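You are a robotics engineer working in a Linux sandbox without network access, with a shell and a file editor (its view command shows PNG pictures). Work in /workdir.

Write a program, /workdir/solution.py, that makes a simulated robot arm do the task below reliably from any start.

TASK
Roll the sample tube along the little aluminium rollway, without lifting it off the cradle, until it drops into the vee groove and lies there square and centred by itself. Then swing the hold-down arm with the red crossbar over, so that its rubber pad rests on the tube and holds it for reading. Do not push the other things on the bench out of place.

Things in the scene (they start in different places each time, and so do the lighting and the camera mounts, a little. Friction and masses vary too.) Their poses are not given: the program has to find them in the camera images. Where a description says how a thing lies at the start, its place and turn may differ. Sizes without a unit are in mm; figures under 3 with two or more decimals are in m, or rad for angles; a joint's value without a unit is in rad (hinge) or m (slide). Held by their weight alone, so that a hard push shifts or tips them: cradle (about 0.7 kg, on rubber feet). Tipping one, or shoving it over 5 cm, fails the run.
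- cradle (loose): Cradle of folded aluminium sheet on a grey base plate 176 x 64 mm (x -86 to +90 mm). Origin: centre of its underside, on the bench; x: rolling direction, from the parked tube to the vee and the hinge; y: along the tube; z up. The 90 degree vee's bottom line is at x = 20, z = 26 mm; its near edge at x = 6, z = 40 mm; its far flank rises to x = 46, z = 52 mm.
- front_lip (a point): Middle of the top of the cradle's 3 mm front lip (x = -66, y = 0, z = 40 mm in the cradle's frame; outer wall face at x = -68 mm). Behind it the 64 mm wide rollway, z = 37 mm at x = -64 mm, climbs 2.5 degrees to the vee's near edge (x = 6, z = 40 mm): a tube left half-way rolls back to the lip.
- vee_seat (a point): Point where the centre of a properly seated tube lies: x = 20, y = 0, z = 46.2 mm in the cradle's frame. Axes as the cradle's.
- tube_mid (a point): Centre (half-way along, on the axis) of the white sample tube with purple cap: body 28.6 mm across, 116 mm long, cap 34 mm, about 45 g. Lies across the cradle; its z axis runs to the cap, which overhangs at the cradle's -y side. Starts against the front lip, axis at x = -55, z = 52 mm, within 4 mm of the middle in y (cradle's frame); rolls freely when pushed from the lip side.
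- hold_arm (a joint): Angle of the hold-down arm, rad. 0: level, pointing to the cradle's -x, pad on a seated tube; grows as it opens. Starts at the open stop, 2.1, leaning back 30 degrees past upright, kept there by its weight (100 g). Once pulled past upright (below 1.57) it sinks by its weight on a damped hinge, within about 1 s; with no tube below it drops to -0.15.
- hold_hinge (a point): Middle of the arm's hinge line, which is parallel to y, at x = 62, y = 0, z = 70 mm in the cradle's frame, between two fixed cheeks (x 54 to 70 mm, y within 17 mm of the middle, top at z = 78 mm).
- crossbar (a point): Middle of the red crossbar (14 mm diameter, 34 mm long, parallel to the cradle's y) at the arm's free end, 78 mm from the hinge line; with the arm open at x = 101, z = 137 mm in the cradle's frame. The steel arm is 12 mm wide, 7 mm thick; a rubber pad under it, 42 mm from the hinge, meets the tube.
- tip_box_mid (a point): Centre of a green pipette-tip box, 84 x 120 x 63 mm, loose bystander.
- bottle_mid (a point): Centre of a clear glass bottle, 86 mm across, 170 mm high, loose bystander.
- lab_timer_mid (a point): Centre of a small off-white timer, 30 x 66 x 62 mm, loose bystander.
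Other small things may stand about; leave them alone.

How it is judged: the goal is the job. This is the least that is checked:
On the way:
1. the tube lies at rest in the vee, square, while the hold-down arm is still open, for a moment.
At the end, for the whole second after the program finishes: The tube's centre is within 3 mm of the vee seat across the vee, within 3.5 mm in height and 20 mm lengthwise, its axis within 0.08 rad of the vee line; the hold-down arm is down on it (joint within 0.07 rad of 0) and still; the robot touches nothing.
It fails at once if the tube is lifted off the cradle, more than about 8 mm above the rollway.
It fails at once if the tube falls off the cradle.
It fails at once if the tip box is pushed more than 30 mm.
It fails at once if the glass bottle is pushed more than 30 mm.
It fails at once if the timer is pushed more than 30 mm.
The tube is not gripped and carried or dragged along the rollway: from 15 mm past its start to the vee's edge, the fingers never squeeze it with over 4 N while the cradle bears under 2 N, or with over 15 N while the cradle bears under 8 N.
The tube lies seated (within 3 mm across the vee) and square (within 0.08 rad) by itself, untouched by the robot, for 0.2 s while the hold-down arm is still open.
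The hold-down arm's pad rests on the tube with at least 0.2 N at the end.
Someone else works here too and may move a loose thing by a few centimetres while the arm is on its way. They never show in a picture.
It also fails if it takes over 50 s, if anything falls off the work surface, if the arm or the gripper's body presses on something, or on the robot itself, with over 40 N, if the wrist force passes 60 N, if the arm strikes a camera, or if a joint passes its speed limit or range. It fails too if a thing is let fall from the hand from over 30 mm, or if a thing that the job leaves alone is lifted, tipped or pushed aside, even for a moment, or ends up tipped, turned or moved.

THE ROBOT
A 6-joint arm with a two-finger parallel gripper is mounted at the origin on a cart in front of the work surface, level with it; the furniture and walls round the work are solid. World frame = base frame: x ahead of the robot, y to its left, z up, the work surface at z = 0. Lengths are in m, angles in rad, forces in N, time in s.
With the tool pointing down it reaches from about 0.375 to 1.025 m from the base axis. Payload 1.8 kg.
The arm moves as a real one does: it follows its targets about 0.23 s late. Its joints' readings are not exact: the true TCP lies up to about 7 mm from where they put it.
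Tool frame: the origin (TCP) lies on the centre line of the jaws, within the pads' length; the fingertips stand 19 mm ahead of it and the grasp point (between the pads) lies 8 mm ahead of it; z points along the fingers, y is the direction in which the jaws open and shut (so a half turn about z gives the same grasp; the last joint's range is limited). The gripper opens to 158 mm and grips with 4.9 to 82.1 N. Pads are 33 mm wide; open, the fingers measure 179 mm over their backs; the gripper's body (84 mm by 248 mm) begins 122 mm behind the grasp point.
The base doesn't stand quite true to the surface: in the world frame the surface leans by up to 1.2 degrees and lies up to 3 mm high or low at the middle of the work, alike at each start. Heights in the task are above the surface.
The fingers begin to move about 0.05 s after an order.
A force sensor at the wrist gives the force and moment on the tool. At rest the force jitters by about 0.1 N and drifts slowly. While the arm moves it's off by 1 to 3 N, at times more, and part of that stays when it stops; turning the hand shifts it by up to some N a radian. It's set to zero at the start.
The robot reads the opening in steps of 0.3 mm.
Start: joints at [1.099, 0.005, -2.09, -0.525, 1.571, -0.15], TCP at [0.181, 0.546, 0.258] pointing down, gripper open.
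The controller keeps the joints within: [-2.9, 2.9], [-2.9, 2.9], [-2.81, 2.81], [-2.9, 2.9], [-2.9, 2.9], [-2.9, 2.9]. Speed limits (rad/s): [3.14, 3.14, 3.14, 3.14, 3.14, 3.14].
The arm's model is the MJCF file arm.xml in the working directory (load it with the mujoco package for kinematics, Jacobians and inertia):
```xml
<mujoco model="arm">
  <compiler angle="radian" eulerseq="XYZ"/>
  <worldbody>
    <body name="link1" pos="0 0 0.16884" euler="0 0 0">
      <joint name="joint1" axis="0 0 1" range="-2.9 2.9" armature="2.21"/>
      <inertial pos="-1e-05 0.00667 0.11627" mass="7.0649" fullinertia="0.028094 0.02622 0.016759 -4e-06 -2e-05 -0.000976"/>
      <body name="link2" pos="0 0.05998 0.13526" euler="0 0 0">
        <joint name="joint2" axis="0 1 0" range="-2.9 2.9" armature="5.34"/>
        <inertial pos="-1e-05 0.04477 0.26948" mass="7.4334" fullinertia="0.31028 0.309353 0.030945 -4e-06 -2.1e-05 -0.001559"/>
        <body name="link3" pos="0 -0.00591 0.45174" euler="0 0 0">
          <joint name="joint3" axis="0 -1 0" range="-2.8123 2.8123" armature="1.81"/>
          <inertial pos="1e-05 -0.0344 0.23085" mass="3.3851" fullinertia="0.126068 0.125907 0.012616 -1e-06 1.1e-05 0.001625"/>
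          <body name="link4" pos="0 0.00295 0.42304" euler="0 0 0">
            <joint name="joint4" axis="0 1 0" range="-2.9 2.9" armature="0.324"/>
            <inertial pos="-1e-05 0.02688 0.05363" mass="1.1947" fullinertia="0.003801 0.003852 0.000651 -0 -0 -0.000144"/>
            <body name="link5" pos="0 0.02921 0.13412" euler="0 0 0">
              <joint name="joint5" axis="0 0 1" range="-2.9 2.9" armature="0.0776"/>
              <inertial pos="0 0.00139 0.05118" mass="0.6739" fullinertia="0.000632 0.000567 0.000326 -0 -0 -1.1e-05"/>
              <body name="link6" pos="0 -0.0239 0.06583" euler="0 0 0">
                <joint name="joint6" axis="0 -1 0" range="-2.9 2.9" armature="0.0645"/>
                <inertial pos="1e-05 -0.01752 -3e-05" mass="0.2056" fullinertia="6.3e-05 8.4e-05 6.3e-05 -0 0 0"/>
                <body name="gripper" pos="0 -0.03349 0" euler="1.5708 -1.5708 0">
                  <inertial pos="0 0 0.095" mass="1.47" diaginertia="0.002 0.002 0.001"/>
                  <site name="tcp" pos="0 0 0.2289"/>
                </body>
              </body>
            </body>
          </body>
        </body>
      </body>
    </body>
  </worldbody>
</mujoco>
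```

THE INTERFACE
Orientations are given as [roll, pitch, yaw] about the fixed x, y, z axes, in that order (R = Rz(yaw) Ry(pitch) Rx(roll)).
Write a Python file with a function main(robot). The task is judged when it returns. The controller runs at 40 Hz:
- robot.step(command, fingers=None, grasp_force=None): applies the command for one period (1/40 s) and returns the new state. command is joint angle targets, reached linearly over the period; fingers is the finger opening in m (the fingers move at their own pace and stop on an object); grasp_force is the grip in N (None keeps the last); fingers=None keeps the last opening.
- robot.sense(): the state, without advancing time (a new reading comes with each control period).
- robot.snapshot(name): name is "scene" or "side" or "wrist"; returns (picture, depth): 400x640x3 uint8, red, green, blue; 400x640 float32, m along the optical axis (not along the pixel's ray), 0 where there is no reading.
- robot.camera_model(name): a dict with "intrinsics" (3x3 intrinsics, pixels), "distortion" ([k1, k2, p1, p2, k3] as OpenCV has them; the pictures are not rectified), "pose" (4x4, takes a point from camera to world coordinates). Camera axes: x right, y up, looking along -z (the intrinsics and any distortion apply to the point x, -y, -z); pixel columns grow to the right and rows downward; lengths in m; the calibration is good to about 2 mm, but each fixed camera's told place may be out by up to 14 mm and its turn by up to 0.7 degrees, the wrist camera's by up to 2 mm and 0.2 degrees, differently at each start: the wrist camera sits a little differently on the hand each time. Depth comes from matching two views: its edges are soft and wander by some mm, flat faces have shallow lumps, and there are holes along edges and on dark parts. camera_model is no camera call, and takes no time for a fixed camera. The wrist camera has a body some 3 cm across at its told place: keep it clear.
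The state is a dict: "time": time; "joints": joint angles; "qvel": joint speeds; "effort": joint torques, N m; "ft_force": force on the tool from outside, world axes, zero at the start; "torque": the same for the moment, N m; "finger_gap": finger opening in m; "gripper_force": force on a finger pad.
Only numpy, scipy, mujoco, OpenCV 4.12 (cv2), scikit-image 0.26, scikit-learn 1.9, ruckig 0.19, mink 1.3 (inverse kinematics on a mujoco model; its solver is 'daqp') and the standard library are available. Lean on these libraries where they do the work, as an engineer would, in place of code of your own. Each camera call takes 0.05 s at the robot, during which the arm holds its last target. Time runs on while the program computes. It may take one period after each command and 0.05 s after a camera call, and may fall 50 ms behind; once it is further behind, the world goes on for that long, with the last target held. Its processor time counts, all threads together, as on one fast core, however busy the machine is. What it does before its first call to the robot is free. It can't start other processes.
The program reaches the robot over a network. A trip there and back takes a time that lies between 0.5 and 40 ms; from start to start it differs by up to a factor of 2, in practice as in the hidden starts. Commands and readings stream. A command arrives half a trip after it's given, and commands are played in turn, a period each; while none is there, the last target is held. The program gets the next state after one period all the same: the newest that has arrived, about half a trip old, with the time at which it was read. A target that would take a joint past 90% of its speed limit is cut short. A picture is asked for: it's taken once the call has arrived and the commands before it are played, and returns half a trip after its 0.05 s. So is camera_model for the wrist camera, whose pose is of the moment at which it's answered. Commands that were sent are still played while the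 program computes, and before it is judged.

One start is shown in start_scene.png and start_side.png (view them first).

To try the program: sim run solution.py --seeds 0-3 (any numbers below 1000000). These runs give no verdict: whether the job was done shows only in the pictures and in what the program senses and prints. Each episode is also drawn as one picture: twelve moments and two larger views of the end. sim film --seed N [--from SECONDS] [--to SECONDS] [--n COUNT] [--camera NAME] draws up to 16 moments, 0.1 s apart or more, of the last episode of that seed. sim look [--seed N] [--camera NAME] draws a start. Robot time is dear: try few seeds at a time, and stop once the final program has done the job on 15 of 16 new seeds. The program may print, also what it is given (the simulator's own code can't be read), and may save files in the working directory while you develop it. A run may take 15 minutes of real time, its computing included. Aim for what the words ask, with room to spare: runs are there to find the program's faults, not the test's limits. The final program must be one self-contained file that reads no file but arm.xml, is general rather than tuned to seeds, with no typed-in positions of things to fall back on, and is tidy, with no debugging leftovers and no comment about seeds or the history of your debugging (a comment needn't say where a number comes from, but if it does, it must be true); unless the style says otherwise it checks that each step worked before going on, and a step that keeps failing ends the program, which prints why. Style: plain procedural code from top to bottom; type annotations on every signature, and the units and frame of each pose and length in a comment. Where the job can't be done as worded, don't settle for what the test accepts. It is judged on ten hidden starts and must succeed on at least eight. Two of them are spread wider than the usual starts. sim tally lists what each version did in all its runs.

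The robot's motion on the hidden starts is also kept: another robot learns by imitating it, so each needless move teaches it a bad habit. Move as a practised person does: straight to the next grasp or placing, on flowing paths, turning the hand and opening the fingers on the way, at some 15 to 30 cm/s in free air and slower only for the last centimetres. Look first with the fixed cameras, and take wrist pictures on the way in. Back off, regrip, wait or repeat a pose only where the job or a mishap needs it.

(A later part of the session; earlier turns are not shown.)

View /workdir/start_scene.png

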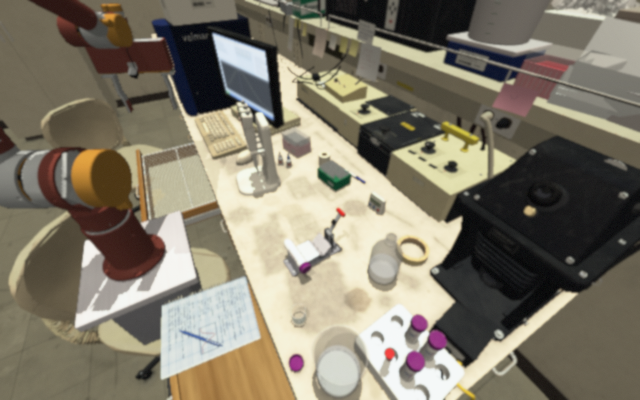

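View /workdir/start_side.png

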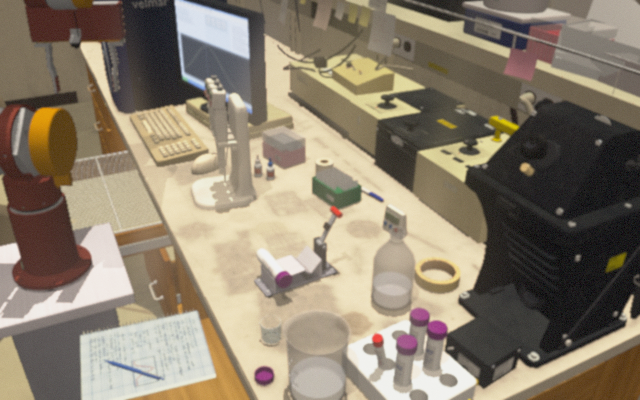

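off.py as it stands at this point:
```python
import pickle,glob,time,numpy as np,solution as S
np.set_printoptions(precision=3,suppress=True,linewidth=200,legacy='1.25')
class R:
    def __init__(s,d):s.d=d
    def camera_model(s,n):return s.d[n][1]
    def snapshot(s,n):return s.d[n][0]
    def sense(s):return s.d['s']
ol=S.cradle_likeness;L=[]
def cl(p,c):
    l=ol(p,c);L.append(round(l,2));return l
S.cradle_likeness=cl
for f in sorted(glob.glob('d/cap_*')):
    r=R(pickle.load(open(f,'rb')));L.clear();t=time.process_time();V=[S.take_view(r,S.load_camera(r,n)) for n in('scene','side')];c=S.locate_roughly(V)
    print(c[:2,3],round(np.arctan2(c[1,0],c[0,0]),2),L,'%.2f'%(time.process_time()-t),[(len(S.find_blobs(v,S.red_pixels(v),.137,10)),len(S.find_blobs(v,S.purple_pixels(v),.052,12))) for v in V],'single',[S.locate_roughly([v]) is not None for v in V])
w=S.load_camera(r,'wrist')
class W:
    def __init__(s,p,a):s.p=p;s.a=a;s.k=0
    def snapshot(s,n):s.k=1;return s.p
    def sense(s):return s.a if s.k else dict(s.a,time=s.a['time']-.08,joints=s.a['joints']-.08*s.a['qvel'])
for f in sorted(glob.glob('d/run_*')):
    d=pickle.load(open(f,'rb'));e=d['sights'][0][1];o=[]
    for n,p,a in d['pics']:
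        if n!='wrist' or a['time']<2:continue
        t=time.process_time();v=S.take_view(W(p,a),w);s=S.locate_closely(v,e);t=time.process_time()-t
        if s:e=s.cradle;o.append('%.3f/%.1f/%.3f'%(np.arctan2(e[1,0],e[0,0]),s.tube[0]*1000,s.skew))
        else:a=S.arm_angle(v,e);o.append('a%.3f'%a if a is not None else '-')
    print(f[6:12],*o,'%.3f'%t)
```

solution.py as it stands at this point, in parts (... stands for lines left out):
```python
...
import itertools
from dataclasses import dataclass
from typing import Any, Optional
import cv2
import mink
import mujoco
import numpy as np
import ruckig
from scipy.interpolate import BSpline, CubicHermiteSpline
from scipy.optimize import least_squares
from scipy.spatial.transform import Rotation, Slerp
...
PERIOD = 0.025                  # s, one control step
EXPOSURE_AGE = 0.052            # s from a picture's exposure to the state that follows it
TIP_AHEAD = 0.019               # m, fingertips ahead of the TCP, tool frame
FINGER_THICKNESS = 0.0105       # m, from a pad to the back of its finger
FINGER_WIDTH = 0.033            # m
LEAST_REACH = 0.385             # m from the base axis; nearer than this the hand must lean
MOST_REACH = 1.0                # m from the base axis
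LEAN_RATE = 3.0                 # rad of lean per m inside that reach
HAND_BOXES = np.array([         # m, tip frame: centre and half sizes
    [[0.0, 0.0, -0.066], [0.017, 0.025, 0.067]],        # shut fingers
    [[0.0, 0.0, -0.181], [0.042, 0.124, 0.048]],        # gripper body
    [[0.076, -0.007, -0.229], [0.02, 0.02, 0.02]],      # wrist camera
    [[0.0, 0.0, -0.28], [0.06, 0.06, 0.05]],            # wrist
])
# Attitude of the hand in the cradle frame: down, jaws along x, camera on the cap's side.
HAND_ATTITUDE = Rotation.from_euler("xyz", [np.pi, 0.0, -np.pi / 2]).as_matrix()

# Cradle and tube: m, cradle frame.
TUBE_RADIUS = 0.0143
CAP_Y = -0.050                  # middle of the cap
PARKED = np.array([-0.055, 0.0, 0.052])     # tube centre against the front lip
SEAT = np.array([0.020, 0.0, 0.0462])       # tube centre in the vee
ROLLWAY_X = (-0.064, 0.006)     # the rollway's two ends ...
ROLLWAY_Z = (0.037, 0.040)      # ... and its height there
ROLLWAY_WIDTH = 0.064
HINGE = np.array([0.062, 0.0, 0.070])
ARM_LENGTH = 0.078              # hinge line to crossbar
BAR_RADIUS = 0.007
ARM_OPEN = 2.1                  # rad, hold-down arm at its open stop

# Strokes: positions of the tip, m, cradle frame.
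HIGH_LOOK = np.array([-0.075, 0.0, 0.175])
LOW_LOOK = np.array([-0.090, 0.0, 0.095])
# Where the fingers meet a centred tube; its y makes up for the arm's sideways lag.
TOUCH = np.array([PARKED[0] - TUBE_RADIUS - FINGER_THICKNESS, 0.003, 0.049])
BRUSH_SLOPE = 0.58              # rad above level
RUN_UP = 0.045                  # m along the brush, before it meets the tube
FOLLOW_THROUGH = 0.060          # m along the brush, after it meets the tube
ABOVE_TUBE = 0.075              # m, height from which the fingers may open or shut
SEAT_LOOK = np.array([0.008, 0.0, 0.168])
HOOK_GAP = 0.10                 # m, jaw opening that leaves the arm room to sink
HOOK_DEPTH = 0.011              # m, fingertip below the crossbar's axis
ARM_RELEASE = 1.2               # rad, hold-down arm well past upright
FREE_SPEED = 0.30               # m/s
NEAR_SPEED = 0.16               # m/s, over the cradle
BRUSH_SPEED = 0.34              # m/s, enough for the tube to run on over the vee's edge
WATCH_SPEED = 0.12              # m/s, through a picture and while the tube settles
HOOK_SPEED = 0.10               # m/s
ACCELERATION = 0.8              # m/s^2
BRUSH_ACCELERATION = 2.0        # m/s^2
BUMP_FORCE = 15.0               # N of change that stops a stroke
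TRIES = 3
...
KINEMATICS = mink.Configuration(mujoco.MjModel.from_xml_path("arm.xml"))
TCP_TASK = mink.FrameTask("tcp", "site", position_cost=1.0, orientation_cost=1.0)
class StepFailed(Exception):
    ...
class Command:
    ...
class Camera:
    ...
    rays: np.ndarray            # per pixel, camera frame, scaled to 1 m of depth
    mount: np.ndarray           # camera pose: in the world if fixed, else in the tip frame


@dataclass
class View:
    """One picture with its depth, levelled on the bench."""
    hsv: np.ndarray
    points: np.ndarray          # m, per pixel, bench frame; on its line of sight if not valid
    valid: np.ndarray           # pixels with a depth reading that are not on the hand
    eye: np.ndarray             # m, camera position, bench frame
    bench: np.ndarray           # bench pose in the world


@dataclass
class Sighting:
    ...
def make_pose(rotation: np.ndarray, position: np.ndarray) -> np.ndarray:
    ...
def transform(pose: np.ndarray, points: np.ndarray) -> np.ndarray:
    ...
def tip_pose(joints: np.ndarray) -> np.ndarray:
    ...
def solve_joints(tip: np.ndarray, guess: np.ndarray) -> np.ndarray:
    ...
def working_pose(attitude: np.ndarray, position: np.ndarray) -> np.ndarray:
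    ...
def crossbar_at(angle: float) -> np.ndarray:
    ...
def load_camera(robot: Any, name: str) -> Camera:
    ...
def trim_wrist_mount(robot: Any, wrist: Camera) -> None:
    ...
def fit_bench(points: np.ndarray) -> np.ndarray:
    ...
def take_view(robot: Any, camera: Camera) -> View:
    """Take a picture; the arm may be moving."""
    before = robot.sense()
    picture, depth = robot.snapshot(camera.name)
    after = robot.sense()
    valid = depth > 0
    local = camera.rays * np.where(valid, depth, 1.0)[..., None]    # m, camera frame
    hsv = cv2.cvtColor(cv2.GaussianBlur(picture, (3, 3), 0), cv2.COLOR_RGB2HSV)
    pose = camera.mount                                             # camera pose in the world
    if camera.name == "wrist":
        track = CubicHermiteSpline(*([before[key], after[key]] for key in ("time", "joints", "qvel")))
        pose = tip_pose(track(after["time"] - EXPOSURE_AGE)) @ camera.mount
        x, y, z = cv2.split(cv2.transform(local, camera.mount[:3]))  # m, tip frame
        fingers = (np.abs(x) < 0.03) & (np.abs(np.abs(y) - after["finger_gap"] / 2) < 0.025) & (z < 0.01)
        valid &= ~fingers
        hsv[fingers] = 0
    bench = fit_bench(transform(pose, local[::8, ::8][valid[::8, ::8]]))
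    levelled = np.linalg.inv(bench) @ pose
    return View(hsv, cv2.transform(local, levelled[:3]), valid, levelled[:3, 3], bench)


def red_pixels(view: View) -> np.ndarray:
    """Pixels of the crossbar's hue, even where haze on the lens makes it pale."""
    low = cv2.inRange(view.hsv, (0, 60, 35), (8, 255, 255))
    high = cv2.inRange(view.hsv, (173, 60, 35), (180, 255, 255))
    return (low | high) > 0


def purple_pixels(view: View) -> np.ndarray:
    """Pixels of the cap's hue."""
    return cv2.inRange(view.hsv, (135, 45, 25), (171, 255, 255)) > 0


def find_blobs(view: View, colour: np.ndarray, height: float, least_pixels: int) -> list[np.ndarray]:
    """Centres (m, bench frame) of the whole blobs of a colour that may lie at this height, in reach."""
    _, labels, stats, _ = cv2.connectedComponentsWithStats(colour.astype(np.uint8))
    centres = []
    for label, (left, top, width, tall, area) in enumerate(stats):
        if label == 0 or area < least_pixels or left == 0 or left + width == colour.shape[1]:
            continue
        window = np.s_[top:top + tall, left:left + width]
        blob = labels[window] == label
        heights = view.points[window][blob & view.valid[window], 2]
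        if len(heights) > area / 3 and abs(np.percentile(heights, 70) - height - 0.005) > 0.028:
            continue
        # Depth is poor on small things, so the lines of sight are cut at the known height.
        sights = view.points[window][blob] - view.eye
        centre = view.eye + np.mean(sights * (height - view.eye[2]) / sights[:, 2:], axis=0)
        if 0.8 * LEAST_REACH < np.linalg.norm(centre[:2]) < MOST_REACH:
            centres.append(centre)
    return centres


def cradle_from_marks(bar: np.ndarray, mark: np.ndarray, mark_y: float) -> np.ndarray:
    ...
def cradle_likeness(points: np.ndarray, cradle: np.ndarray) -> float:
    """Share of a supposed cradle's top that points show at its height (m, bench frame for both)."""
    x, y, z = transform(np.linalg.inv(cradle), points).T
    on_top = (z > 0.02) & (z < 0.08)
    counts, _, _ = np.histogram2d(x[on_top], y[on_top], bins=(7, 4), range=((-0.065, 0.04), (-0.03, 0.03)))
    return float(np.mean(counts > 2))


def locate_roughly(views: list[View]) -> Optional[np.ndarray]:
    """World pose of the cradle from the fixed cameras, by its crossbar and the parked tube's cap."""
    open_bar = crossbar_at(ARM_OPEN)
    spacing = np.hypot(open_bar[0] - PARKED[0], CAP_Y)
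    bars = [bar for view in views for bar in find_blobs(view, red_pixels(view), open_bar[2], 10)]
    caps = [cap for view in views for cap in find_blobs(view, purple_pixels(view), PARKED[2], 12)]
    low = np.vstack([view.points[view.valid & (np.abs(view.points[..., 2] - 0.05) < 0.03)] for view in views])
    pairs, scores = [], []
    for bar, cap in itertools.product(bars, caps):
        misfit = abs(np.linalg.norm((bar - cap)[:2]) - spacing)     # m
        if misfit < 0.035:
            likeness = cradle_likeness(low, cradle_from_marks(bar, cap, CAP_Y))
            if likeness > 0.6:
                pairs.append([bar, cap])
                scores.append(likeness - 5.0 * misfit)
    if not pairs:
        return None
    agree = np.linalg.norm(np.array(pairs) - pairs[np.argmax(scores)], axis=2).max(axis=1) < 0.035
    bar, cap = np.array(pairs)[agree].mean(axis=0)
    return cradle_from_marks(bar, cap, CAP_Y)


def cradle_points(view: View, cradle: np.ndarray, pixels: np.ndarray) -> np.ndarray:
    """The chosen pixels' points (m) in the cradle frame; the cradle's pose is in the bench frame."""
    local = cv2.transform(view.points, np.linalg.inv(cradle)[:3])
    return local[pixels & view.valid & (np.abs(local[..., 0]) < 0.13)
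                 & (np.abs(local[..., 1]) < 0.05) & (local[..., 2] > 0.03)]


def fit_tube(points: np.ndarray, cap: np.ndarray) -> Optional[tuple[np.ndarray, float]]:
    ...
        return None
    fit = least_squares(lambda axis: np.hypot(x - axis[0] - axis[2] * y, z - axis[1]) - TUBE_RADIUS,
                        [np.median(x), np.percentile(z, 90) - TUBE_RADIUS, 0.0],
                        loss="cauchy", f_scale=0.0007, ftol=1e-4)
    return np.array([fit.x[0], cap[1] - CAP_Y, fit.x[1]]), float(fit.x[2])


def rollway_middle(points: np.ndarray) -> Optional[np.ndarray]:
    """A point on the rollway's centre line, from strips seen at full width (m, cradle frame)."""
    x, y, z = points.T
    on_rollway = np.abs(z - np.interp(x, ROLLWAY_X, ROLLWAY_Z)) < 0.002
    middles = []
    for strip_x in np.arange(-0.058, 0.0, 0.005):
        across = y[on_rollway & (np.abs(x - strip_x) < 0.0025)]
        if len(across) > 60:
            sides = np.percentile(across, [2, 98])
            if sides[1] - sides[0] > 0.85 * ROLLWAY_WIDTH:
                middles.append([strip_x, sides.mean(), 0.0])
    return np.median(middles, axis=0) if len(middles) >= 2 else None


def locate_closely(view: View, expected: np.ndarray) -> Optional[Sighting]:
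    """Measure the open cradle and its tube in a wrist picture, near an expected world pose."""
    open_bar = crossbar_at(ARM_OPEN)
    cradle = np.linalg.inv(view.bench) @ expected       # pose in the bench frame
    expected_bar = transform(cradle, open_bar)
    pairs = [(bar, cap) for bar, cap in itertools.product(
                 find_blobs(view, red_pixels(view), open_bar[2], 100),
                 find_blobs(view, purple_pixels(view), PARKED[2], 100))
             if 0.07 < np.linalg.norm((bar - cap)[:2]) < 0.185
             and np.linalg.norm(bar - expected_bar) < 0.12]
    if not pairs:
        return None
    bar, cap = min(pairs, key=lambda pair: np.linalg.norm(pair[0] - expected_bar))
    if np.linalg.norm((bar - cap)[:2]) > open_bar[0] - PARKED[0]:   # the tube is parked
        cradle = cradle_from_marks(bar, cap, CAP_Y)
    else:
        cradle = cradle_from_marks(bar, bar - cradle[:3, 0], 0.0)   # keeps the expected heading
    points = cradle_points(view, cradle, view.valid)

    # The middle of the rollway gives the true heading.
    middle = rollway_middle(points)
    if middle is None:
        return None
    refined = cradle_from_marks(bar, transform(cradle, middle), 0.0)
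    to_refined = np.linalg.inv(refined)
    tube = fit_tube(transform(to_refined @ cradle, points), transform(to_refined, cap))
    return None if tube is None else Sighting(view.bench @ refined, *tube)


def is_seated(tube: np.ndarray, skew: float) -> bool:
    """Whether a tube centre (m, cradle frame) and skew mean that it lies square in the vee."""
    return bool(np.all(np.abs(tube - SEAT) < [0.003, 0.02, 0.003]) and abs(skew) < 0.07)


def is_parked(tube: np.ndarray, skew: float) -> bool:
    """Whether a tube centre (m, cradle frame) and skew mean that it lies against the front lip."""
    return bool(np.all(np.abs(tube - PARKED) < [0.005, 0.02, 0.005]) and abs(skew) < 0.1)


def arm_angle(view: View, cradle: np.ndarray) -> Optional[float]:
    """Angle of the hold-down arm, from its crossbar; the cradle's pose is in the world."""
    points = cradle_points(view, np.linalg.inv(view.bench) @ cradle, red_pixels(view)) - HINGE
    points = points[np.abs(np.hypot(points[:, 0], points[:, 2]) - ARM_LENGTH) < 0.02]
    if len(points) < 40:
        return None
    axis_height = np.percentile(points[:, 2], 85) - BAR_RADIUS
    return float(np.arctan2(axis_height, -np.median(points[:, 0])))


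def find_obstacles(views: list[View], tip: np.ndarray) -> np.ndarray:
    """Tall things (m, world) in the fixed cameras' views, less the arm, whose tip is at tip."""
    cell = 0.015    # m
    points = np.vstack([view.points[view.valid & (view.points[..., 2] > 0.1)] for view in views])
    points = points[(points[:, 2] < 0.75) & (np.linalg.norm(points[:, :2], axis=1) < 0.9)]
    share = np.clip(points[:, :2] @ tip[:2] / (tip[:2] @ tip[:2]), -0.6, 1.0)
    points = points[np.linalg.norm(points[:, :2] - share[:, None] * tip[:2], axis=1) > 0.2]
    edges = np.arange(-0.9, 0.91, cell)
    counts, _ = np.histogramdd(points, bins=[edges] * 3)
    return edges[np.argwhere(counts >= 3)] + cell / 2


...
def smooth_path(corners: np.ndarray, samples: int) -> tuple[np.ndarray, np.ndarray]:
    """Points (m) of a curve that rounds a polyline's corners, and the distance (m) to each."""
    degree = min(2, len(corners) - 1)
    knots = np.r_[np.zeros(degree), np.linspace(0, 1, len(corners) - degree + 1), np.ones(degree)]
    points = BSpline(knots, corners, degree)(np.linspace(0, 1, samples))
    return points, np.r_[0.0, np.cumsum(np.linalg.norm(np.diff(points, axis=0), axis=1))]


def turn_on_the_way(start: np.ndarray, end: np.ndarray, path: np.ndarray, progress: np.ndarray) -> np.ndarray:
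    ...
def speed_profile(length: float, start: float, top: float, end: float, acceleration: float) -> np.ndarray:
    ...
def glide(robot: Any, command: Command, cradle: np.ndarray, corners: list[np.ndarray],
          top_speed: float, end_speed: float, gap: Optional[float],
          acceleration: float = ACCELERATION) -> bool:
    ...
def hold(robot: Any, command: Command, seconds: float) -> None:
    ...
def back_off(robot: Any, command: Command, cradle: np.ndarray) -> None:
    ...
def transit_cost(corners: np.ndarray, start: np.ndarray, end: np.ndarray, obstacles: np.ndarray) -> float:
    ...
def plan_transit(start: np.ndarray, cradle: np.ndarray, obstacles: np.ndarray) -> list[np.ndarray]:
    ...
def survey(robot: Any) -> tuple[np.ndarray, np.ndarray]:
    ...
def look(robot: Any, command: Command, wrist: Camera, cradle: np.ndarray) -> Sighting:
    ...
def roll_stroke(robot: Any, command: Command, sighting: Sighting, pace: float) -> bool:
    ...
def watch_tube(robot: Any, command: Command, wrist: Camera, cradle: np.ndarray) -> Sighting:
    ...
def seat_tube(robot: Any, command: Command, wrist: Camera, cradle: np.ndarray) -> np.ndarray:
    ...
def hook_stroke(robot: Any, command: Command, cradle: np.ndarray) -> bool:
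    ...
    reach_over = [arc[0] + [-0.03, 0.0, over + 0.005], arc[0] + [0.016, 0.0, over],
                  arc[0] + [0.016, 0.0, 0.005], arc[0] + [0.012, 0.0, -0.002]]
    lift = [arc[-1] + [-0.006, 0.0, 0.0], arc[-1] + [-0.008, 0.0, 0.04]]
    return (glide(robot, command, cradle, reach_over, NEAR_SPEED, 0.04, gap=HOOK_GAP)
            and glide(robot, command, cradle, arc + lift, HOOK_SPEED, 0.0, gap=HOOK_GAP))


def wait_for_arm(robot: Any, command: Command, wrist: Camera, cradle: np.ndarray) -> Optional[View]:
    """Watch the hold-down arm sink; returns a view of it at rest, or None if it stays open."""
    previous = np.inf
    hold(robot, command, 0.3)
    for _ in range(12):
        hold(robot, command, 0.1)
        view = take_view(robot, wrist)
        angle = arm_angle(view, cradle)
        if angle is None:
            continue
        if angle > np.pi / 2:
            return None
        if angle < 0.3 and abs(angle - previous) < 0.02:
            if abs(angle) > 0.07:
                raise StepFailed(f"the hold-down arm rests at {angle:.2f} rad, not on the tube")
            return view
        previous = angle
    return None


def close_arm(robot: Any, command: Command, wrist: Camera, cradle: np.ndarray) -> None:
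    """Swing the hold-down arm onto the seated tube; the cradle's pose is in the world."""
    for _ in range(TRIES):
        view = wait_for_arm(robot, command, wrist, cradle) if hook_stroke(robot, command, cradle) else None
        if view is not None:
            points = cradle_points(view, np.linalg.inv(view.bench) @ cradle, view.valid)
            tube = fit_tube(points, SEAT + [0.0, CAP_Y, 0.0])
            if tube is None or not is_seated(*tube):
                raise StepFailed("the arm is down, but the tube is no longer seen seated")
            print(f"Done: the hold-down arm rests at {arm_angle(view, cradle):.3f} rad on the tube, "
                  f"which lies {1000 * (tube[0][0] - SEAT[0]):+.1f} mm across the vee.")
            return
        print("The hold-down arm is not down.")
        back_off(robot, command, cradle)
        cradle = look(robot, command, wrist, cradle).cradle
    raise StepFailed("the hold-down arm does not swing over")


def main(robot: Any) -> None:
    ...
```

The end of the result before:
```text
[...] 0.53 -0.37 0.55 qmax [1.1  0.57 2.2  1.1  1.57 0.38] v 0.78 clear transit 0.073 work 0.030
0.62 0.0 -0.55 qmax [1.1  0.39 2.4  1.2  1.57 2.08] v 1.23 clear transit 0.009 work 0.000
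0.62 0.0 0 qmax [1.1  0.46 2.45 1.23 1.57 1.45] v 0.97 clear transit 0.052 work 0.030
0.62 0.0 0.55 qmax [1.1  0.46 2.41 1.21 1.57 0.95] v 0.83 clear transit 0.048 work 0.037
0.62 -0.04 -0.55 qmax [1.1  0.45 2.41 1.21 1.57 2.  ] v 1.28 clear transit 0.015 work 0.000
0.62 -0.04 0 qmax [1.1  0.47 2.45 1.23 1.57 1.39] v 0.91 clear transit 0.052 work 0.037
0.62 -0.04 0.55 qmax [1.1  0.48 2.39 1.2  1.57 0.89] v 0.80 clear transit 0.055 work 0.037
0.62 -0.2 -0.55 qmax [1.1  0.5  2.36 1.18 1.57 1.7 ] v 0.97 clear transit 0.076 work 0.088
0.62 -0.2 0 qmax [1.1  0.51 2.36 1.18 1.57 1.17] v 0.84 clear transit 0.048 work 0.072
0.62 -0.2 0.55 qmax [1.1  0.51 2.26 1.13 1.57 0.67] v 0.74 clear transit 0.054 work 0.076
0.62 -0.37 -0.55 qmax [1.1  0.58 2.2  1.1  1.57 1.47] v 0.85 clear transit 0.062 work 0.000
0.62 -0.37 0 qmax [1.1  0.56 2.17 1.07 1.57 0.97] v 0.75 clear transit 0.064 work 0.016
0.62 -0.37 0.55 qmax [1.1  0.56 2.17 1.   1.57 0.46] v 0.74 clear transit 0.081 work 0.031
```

```bash
cd /workdir; awk 'length>112' solution.py; sim run solution.py --seeds 100,300-307 | grep -v 'drawn\|printed'
```

```text
seed 100: ran (9.98 s, 0.05 s of it while the program computed)
  peaks (forces smoothed over 0.04 s; joint_speed as a share of its limit): {'wrist_N': 2.86, 'joint_speed': 0.29}
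    The tube lies in the vee, -5.6 mm from the middle lengthwise and +0.014 rad from square.
    Done: the hold-down arm rests at 0.005 rad on the tube, which lies -1.9 mm across the vee.
seed 300: ran (10.09 s, 0.07 s of it while the program computed)
  peaks (forces smoothed over 0.04 s; joint_speed as a share of its limit): {'wrist_N': 2.9, 'joint_speed': 0.26}
    The tube lies in the vee, +0.9 mm from the middle lengthwise and +0.014 rad from square.
    Done: the hold-down arm rests at 0.004 rad on the tube, which lies -0.6 mm across the vee.
seed 301: ran (7.81 s, 0.06 s of it while the program computed)
  peaks (forces smoothed over 0.04 s; joint_speed as a share of its limit): {'wrist_N': 1.93, 'joint_speed': 0.24}
    Stopped: the wrist camera does not show the open cradle with its tube.
seed 302: ran (9.97 s, 0.06 s of it while the program computed)
  peaks (forces smoothed over 0.04 s; joint_speed as a share of its limit): {'wrist_N': 3.03, 'joint_speed': 0.27}
    The tube lies in the vee, -9.2 mm from the middle lengthwise and +0.013 rad from square.
    Done: the hold-down arm rests at -0.010 rad on the tube, which lies -0.8 mm across the vee.
seed 303: ran (10.34 s, 0.07 s of it while the program computed)
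  peaks (forces smoothed over 0.04 s; joint_speed as a share of its limit): {'wrist_N': 3.02, 'joint_speed': 0.25}
    The tube lies in the vee, -2.1 mm from the middle lengthwise and +0.019 rad from square.
    Done: the hold-down arm rests at 0.000 rad on the tube, which lies -0.7 mm across the vee.
seed 304: ran (9.82 s, 0.07 s of it while the program computed)
  peaks (forces smoothed over 0.04 s; joint_speed as a share of its limit): {'wrist_N': 2.84, 'joint_speed': 0.27}
    The tube lies in the vee, +4.9 mm from the middle lengthwise and +0.009 rad from square.
    Done: the hold-down arm rests at -0.001 rad on the tube, which lies +0.2 mm across the vee.
seed 305: ran (10.14 s, 0.05 s of it while the program computed)
  peaks (forces smoothed over 0.04 s; joint_speed as a share of its limit): {'wrist_N': 2.94, 'joint_speed': 0.25}
    The tube lies in the vee, +6.6 mm from the middle lengthwise and +0.003 rad from square.
    Done: the hold-down arm rests at 0.007 rad on the tube, which lies -0.1 mm across the vee.
seed 306: ran (10.08 s, 0.06 s of it while the program computed)
  peaks (forces smoothed over 0.04 s; joint_speed as a share of its limit): {'wrist_N': 2.85, 'joint_speed': 0.29}
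    The tube lies in the vee, +1.9 mm from the middle lengthwise and +0.015 rad from square.
    Done: the hold-down arm rests at 0.005 rad on the tube, which lies -1.1 mm across the vee.
seed 307: ran (9.84 s, 0.07 s of it while the program computed)
  peaks (forces smoothed over 0.04 s; joint_speed as a share of its limit): {'wrist_N': 3.21, 'joint_speed': 0.27}
    The tube lies in the vee, -2.0 mm from the middle lengthwise and +0.017 rad from square.
    Done: the hold-down arm rests at 0.003 rad on the tube, which lies -0.6 mm across the vee.
9 run
```

```bash
cd /workdir; cp $(ls -t pics/film_*_301.png|head -1) b.png; cat solution.py tail.py > dev.py; sim run dev.py --seeds 301 | tee o.txt
cat > mk.py <<'E'
import pickle,sys,numpy as np,cv2,solution as S
d=pickle.load(open(f'd/run_{sys.argv[1]}.pkl','rb'));o=[]
for im,dep in [p for n,p,s in d['pics'] if n=='wrist'][1:4]:
    v=S.View(cv2.cvtColor(cv2.GaussianBlur(im,(3,3),0),cv2.COLOR_RGB2HSV),0,0,0,0);m=np.zeros_like(im);m[S.red_pixels(v)]=(0,0,255);m[S.purple_pixels(v)]=(0,255,0)
    o.append(np.hstack([im[:,:,::-1],m,cv2.applyColorMap(np.uint8(np.clip((dep-.15)/.35*255,0,255)),cv2.COLORMAP_TURBO)]))
cv2.imwrite('a.png',np.vstack(o))
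E
python mk.py $(grep -m1 'log ' o.txt | awk '{print $2}')
```

View /workdir/a.png

```text
seed 301: ran (7.87 s, 0.12 s of it while the program computed)
  peaks (forces smoothed over 0.04 s; joint_speed as a share of its limit): {'wrist_N': 1.94, 'joint_speed': 0.24}
  printed:
    rough [ 582.4 -260.2    0. ] 0.341
    3.90 [ 585.7 -268.8    4. ] 0.325 tube [-57.   -2.9  51.7] -0.013 capy [-52.9] tip [-75.6  38.1 197.8]
    4.47 none
    5.74 none
    6.56 none
    Stopped: the wrist camera does not show the open cradle with its tube.
    log 406555963896
seed 301 drawn, picture: /workdir/pics/film_65_301.png
1 run
```

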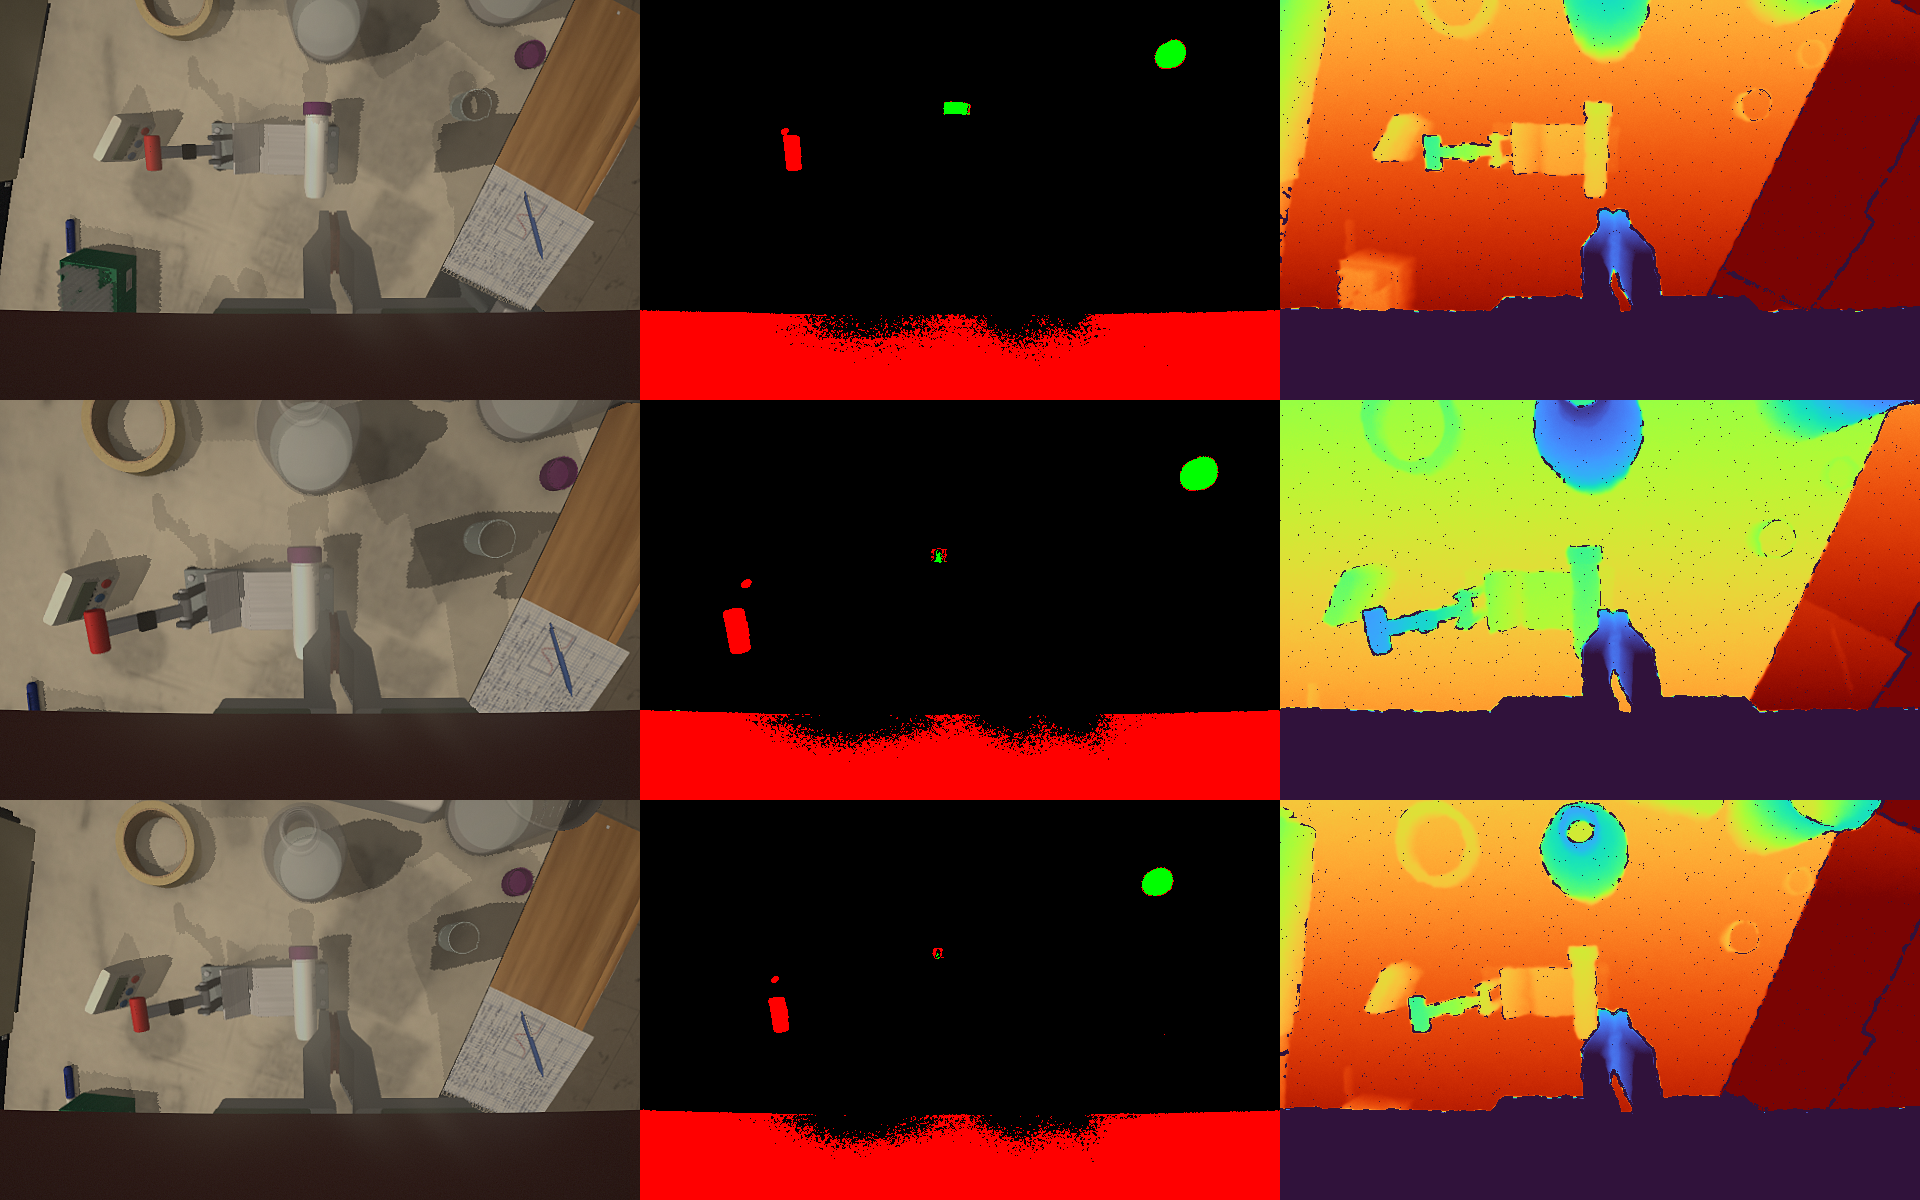

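```bash
cd /workdir; cp solution.py v2.py; python - <<'E'
s=open('solution.py').read()
def rep(a,b):
    global s
    assert s.count(a)==1,a
    s=s.replace(a,b)
def between(a,b,t):
    global s
    i=s.index(a);j=s.index(b,i);s=s[:i]+t+s[j:]
rep("    hsv: np.ndarray\n","    picture: np.ndarray         # red, green, blue\n")
rep("    hsv = cv2.cvtColor(cv2.GaussianBlur(picture, (3, 3), 0), cv2.COLOR_RGB2HSV)\n","")
rep("        hsv[fingers] = 0\n","")
rep("View(hsv, ","View(picture, ")
between("def red_pixels","def find_blobs",'''def colour_masks(view: View) -> tuple[np.ndarray, np.ndarray]:
    """Pixels of the crossbar's red and of the cap's purple, with the bench's colour taken as grey."""
    tint = np.median(view.picture[view.valid & (np.abs(view.points[..., 2]) < 0.005)], axis=0)
    balanced = cv2.GaussianBlur(view.picture, (3, 3), 0) * (tint.min() / tint)
    hue, saturation, value = cv2.split(cv2.cvtColor(balanced.astype(np.uint8), cv2.COLOR_RGB2HSV))
    red = ((hue <= 8) | (hue >= 168)) & (saturation > 50) & (value > 30)
    purple = (hue >= 134) & (hue < 168) & (saturation > 35) & (value > 25)
    return red, purple


''')
rep("height: float, least_pixels: int)","height: float)")
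rep("the whole blobs of a colour","the blobs of a colour")
rep("area < least_pixels or left == 0 or left + width == colour.shape[1]:","area < 10:")
between("    bars = [bar for view","    low = np",'''    bars, caps = [], []     # m, bench frame
    for view in views:
        red, purple = colour_masks(view)
        bars += find_blobs(view, red, open_bar[2])
        caps += find_blobs(view, purple, PARKED[2])
''')
between("def cradle_points","def rollway_middle",'''def raised_points(view: View, cradle: np.ndarray, radius: float) -> np.ndarray:
    """Points (m, bench frame) above the base plate, within a radius of the cradle (bench pose)."""
    points = view.points[view.valid & (view.points[..., 2] > 0.03) & (view.points[..., 2] < 0.16)]
    return points[np.hypot(points[:, 0] - cradle[0, 3], points[:, 1] - cradle[1, 3]) < radius]


def find_crossbar(view: View, expected: np.ndarray) -> Optional[np.ndarray]:
    """Middle of the open crossbar, by its height and size, near the expected one (m, bench frame)."""
    height = crossbar_at(ARM_OPEN)[2]
    band = view.valid & (np.abs(view.points[..., 2] - height - 0.003) < 0.009)
    band = cv2.morphologyEx(band.astype(np.uint8), cv2.MORPH_OPEN, np.ones((3, 3), np.uint8))
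    count, labels, stats, _ = cv2.connectedComponentsWithStats(band)
    found = []
    for label in np.flatnonzero(stats[1:count, cv2.CC_STAT_AREA] > 100) + 1:
        points = view.points[labels == label]
        top = np.percentile(points[:, 2], 90)
        crest = points[points[:, 2] > top - 0.005]
        _, sides, _ = cv2.minAreaRect(np.ascontiguousarray(crest[:, :2]))
        if abs(top - height - BAR_RADIUS) < 0.003 and abs(max(sides) - BAR_LENGTH) < 0.008 and min(sides) < 0.02:
            upper_half = points[points[:, 2] > top - BAR_RADIUS - 0.002]
            sights = upper_half - view.eye
            found.append(view.eye + np.mean(sights * (height - view.eye[2]) / sights[:, 2:], axis=0))
    found = [bar for bar in found if np.linalg.norm(bar - expected) < 0.12]
    return min(found, key=lambda bar: np.linalg.norm(bar - expected), default=None)


def fit_tube(points: np.ndarray) -> Optional[tuple[np.ndarray, float]]:
    """The tube's centre and skew, from the points (m) on its upper side, all in the cradle frame."""
    points = points[(points[:, 2] > 0.054) & (points[:, 2] < 0.075) & (np.abs(points[:, 0] + 0.018) < 0.058)]
    beside_arm = points[(np.abs(points[:, 1]) > 0.02) & (np.abs(points[:, 1]) < 0.036)]
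    if len(beside_arm) < 60:
        return None
    near_x = np.median(beside_arm[:, 0])
    points = points[(np.abs(points[:, 0] - near_x) < 0.018) & (np.abs(points[:, 1]) < 0.085)]
    x, y, z = points[(np.abs(points[:, 1]) > 0.012) & (np.abs(points[:, 1]) < 0.036)].T
    if len(x) < 60:
        return None
    axis_x, axis_z, skew = least_squares(
        lambda axis: np.hypot(x - axis[0] - axis[2] * y, z - axis[1]) - TUBE_RADIUS,
        [near_x, np.percentile(z, 90) - TUBE_RADIUS, 0.0], loss="cauchy", f_scale=0.0007, ftol=1e-4).x
    crest = points[(np.abs(points[:, 0] - axis_x - skew * points[:, 1]) < 0.006) & (points[:, 2] > axis_z + 0.008)]
    if len(crest) == 0:
        return None
    return np.array([axis_x, np.percentile(crest[:, 1], 1) - CAP_END_Y, axis_z]), float(skew)


''')
between("def locate_closely","def is_seated",'''def locate_closely(view: View, expected: np.ndarray) -> Optional[Sighting]:
    """Measure the open cradle and its tube in a wrist picture, near an expected world pose.

    Only depth is used, because haze on the lens can wash out the colours.
    """
    cradle = np.linalg.inv(view.bench) @ expected       # pose in the bench frame
    bar = find_crossbar(view, transform(cradle, crossbar_at(ARM_OPEN)))     # m, bench frame
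    if bar is None:
        return None
    cradle = cradle_from_marks(bar, bar - cradle[:3, 0], 0.0)   # keeps the expected heading
    points = raised_points(view, cradle, 0.13)

    # The bulk of the rollway gives a first heading, and its centre line the true one.
    x, y, z = transform(np.linalg.inv(cradle), points).T
    bulk = points[(np.abs(z - np.mean(ROLLWAY_Z)) < 0.003) & (x > -0.06) & (x < 0.01) & (np.abs(y) < 0.08)]
    if len(bulk) < 200:
        return None
    cradle = cradle_from_marks(bar, np.median(bulk, axis=0), 0.0)
    middle = rollway_middle(transform(np.linalg.inv(cradle), points))
    if middle is None:
        return None
    cradle = cradle_from_marks(bar, transform(cradle, middle), 0.0)
    tube = fit_tube(transform(np.linalg.inv(cradle), points))
    return None if tube is None else Sighting(view.bench @ cradle, *tube)


''')
rep("    on_rollway = np.abs(z - np.interp(x, ROLLWAY_X, ROLLWAY_Z)) < 0.002\n","    on_rollway = (np.abs(z - np.interp(x, ROLLWAY_X, ROLLWAY_Z)) < 0.002) & (np.abs(y) < 0.048)\n")
between("def arm_angle","def find_obstacles",'''def arm_angle(points: np.ndarray) -> Optional[float]:
    """Angle of the hold-down arm, from the points (m, cradle frame) on its crossbar."""
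    x, y, z = (points - HINGE).T
    on_arc = (np.abs(np.hypot(x, z) - ARM_LENGTH) < BAR_RADIUS + 0.002) & (np.abs(y) < 0.014) & (z > -0.015)
    if on_arc.sum() < 60:
        return None
    angles = np.arctan2(z, -x)
    on_bar = on_arc & (np.abs(angles - np.percentile(angles[on_arc], 50, method="nearest")) < 0.15)
    return float(np.arctan2(np.percentile(z[on_bar], 85) - BAR_RADIUS, -np.median(x[on_bar])))


''')
rep('''Optional[View]:
    """Watch the hold-down arm sink; returns a view of it at rest, or None if it stays open."""''','''Optional[np.ndarray]:
    """Watch the hold-down arm sink; cradle is a world pose.

    Returns the points (m, cradle frame) seen once the arm rests, or None if it stays open.
    """''')
rep("        angle = arm_angle(view, cradle)\n","        on_bench = np.linalg.inv(view.bench) @ cradle   # cradle pose in the bench frame\n        points = transform(np.linalg.inv(on_bench), raised_points(view, on_bench, 0.13))\n        angle = arm_angle(points)\n")
rep("            return view\n","            return points\n")
between("        view = wait_for_arm","            if tube is None or not is_seated",'''        points = wait_for_arm(robot, command, wrist, cradle) if hook_stroke(robot, command, cradle) else None
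        if points is not None:
            tube = fit_tube(points)
''')
rep("arm_angle(view, cradle):.3f","arm_angle(points):.3f")
rep("PARKED = np","CAP_END_Y = -0.055              # end of the cap, as the depth pictures show it\nPARKED = np")
rep("BAR_RADIUS = 0.007\n","BAR_RADIUS = 0.007\nBAR_LENGTH = 0.034\n")
open('solution.py','w').write(s)
t=open('off.py').read()
t=t.replace("[(len(S.find_blobs(v,S.red_pixels(v),.137,10)),len(S.find_blobs(v,S.purple_pixels(v),.052,12))) for v in V]","[[len(S.find_blobs(v,m,h)) for m,h in zip(S.colour_masks(v),(.137,.052))] for v in V]")
t=t[:t.index("for f in sorted(glob.glob('d/run_*'))")]+'''
import v2
E=[];tm=[]
for f in sorted(glob.glob('d/run_*')):
    d=pickle.load(open(f,'rb'));e=d['sights'][0][1];o=[]
    for n,p,a in d['pics']:
        if n!='wrist' or a['time']<2:continue
        bad=e@S.make_pose(S.Rotation.from_euler('z',np.random.choice([-.25,.25])).as_matrix(),[.03,-.03,0]) if a['time']<4.1 else e
        t=time.process_time();v=S.take_view(W(p,a),w);s=S.locate_closely(v,bad);tm.append(time.process_time()-t)
        s2=v2.locate_closely(v2.take_view(W(p,a),w),e)
        if s:
            e=s.cradle;o.append('%.3f/%.1f,%.1f/%.3f'%(np.arctan2(e[1,0],e[0,0]),s.tube[0]*1000,s.tube[1]*1000,s.skew))
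            if s2:D=np.linalg.inv(s2.cradle)@e;E.append([*D[:2,3]*1000,D[1,0]*1000,*(s.tube-s2.tube)*1000])
        else:
            b=np.linalg.inv(v.bench)@e;P=S.transform(np.linalg.inv(b),S.raised_points(v,b,.13));a=S.arm_angle(P);tb=S.fit_tube(P)
            o.append(('a%.3f'%a if a is not None else '-')+('S' if tb and S.is_seated(*tb) else '?')+('!!' if s2 else ''))
    print(f[6:12],*o)
E=np.array(E);print(np.percentile(E,[0,10,50,90,100],axis=0),np.mean(tm),max(tm))
d=pickle.load(open('d/run_406555963896.pkl','rb'));n,p,a=[x for x in d['pics'] if x[0]=='wrist'][2];v=S.take_view(W(p,a),w);print('hazy colours',[S.find_blobs(v,m,h) for m,h in zip(S.colour_masks(v),(.137,.052))])
'''
open('off.py','w').write(t)
E
OMP_NUM_THREADS=1 python off.py
```

```text
[ 0.491 -0.173] 0.1 [1.0, 1.0, 1.0, 1.0, 0.96, 1.0] 0.09 [[2, 1], [1, 2]] single [True, True]
[ 0.48  -0.303] 0.08 [1.0, 1.0, 1.0, 1.0, 1.0, 1.0] 0.08 [[2, 3], [1, 2]] single [True, True]
[ 0.489 -0.155] 0.38 [1.0, 1.0, 1.0, 1.0, 1.0, 1.0] 0.08 [[2, 2], [1, 2]] single [True, True]
[ 0.465 -0.26 ] 0.1 [1.0, 1.0, 1.0, 1.0, 1.0, 1.0] 0.07 [[2, 3], [1, 2]] single [True, True]
[ 0.589 -0.119] 0.17 [1.0, 1.0, 1.0, 1.0, 1.0, 1.0] 0.07 [[2, 1], [2, 2]] single [True, True]
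[ 0.56  -0.301] 0.29 [1.0, 1.0, 1.0, 1.0, 1.0, 1.0] 0.07 [[2, 1], [3, 3]] single [True, True]
[ 0.564 -0.223] -0.1 [1.0, 1.0, 1.0, 1.0, 1.0, 0.96] 0.07 [[2, 3], [2, 2]] single [True, True]
[ 0.54  -0.074] -0.22 [1.0, 1.0, 1.0, 1.0, 1.0, 1.0] 0.07 [[2, 2], [1, 2]] single [True, True]
[ 0.535 -0.167] -0.36 [1.0, 1.0, 1.0, 1.0, 1.0, 1.0] 0.07 [[2, 3], [2, 2]] single [True, True]
137184 -0.029/-55.3,-6.4/-0.001 -0.025/-56.9,-5.0/-0.005 -0.023/19.4,-1.0/-0.005 -0.026/20.0,-0.5/0.010 -0.024/19.0,-0.3/-0.006 -0.022/19.6,-0.0/0.017
155840 -0.142/-56.6,0.3/0.003 -0.135/-56.1,-2.3/0.003 -0.140/19.7,-1.2/-0.003 a0.108S a-0.003S a-0.004S
197374 0.099/-56.2,0.0/0.008 0.111/-56.7,0.8/0.005 0.108/19.7,1.9/0.010 a0.378S a-0.010S a-0.010S
197534 0.362/-56.5,-1.3/-0.004 0.361/-56.0,-3.3/0.002 0.368/20.2,-2.2/0.004 a0.436S a0.002S a0.002S
406555 0.335/-56.5,-0.7/-0.005 0.342/-56.6,-2.1/-0.001 0.343/-56.7,-1.6/0.010 0.347/-55.6,-0.5/0.010
606930 0.099/-57.3,0.6/0.002 0.105/-57.1,0.5/0.003 0.107/17.6,-15.8/-0.055 a0.373S a0.005S a0.003S
612383 0.360/-55.8,-2.7/-0.021 0.361/-55.8,-2.7/0.001 0.365/12.8,-16.5/0.217 0.365/19.4,-19.5/0.012 0.360/20.0,-20.5/0.009 0.358/19.6,-19.2/0.014 0.303/19.8,-19.5/0.006 a0.413S a-0.000S a-0.000S
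737968 0.360/-56.6,-2.0/0.003 0.363/-56.2,-2.7/-0.006 0.374/10.9,-4.8/0.027 0.357/20.1,-5.6/0.002 a0.503S a0.001S a0.000S
738511 0.100/-56.6,0.2/0.013 0.111/-56.9,0.4/0.006 0.111/16.2,5.1/-0.082 0.102/19.1,5.1/0.001 a0.478S a0.003S a0.004S
820399 0.057/-57.6,-2.4/-0.005 0.070/-57.3,-2.8/-0.013 0.079/18.9,-7.3/0.002 a0.099S a-0.005S a-0.005S
821341 0.150/-56.3,-0.9/-0.028 0.169/-56.3,0.1/0.005 0.160/19.8,9.0/-0.006 a0.034S a0.004S a0.006S
821938 0.296/-55.6,1.1/0.007 0.297/-56.0,0.4/0.011 0.304/19.9,-3.1/0.018 a0.020S a-0.011S a-0.012S
823125 0.091/-56.1,1.5/0.005 0.098/-56.1,0.8/0.004 0.101/19.7,-3.7/0.003 a0.045S a0.004S a0.002S
832524 -0.101/-56.1,-1.2/-0.014 -0.092/-56.9,-2.1/0.010 -0.086/19.3,1.6/0.017 a0.050S a0.005S a0.005S
834117 -0.215/-57.0,1.3/-0.000 -0.211/-57.4,0.5/0.008 -0.214/18.5,13.4/0.019 a0.096S a0.007S a0.007S
916175 0.109/-56.5,1.5/0.014 0.105/-56.9,-0.5/-0.002 0.106/19.6,1.0/0.003 a0.044S a0.007S a0.006S
917406 0.169/-55.5,0.5/0.003 0.160/-56.4,-1.6/0.004 0.162/19.8,0.4/-0.003 a0.041S a0.005S a0.007S
918086 -0.217/-57.2,1.2/0.014 -0.214/-57.5,0.6/0.002 -0.214/18.7,3.0/-0.001 a0.093S a0.006S a0.005S
918928 0.091/-55.7,2.0/-0.010 0.102/-56.8,0.7/0.009 0.104/19.6,-4.1/0.010 a0.046S a0.003S a0.002S
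972941 0.225/-57.3,-1.7/-0.009 0.235/-57.4,-3.5/0.014 0.228/-2.6,-5.6/0.025 0.214/-28.1,-4.4/0.018 0.217/-54.7,-3.3/-0.019 0.237/-57.1,-2.3/-0.004 0.231/19.6,-2.0/0.007 a2.073S!! 0.233/19.3,-2.8/-0.004 a0.024S a-0.000S a-0.001S
995394 0.226/-55.8,1.5/-0.016 0.233/-55.2,0.2/0.028 0.234/20.0,6.3/-0.001 a0.026S a0.001S a0.003S
[[ -1.74   -0.454 -12.319  -0.663  -3.788  -0.484]
 [ -0.703  -0.199  -6.799  -0.243  -1.977  -0.004]
 [ -0.149  -0.056  -0.981   0.156  -0.565   0.003]
 [  0.251   0.195   4.771   0.78    1.486   0.015]
 [  0.679   0.491  10.135  10.953   2.374   0.05 ]] 0.01063524661764709 0.018257486999999628
hazy colours [[array([ 0.681, -0.236,  0.137]), array([ 0.746, -0.138,  0.137])], [array([ 0.553, -0.335,  0.052])]]
```

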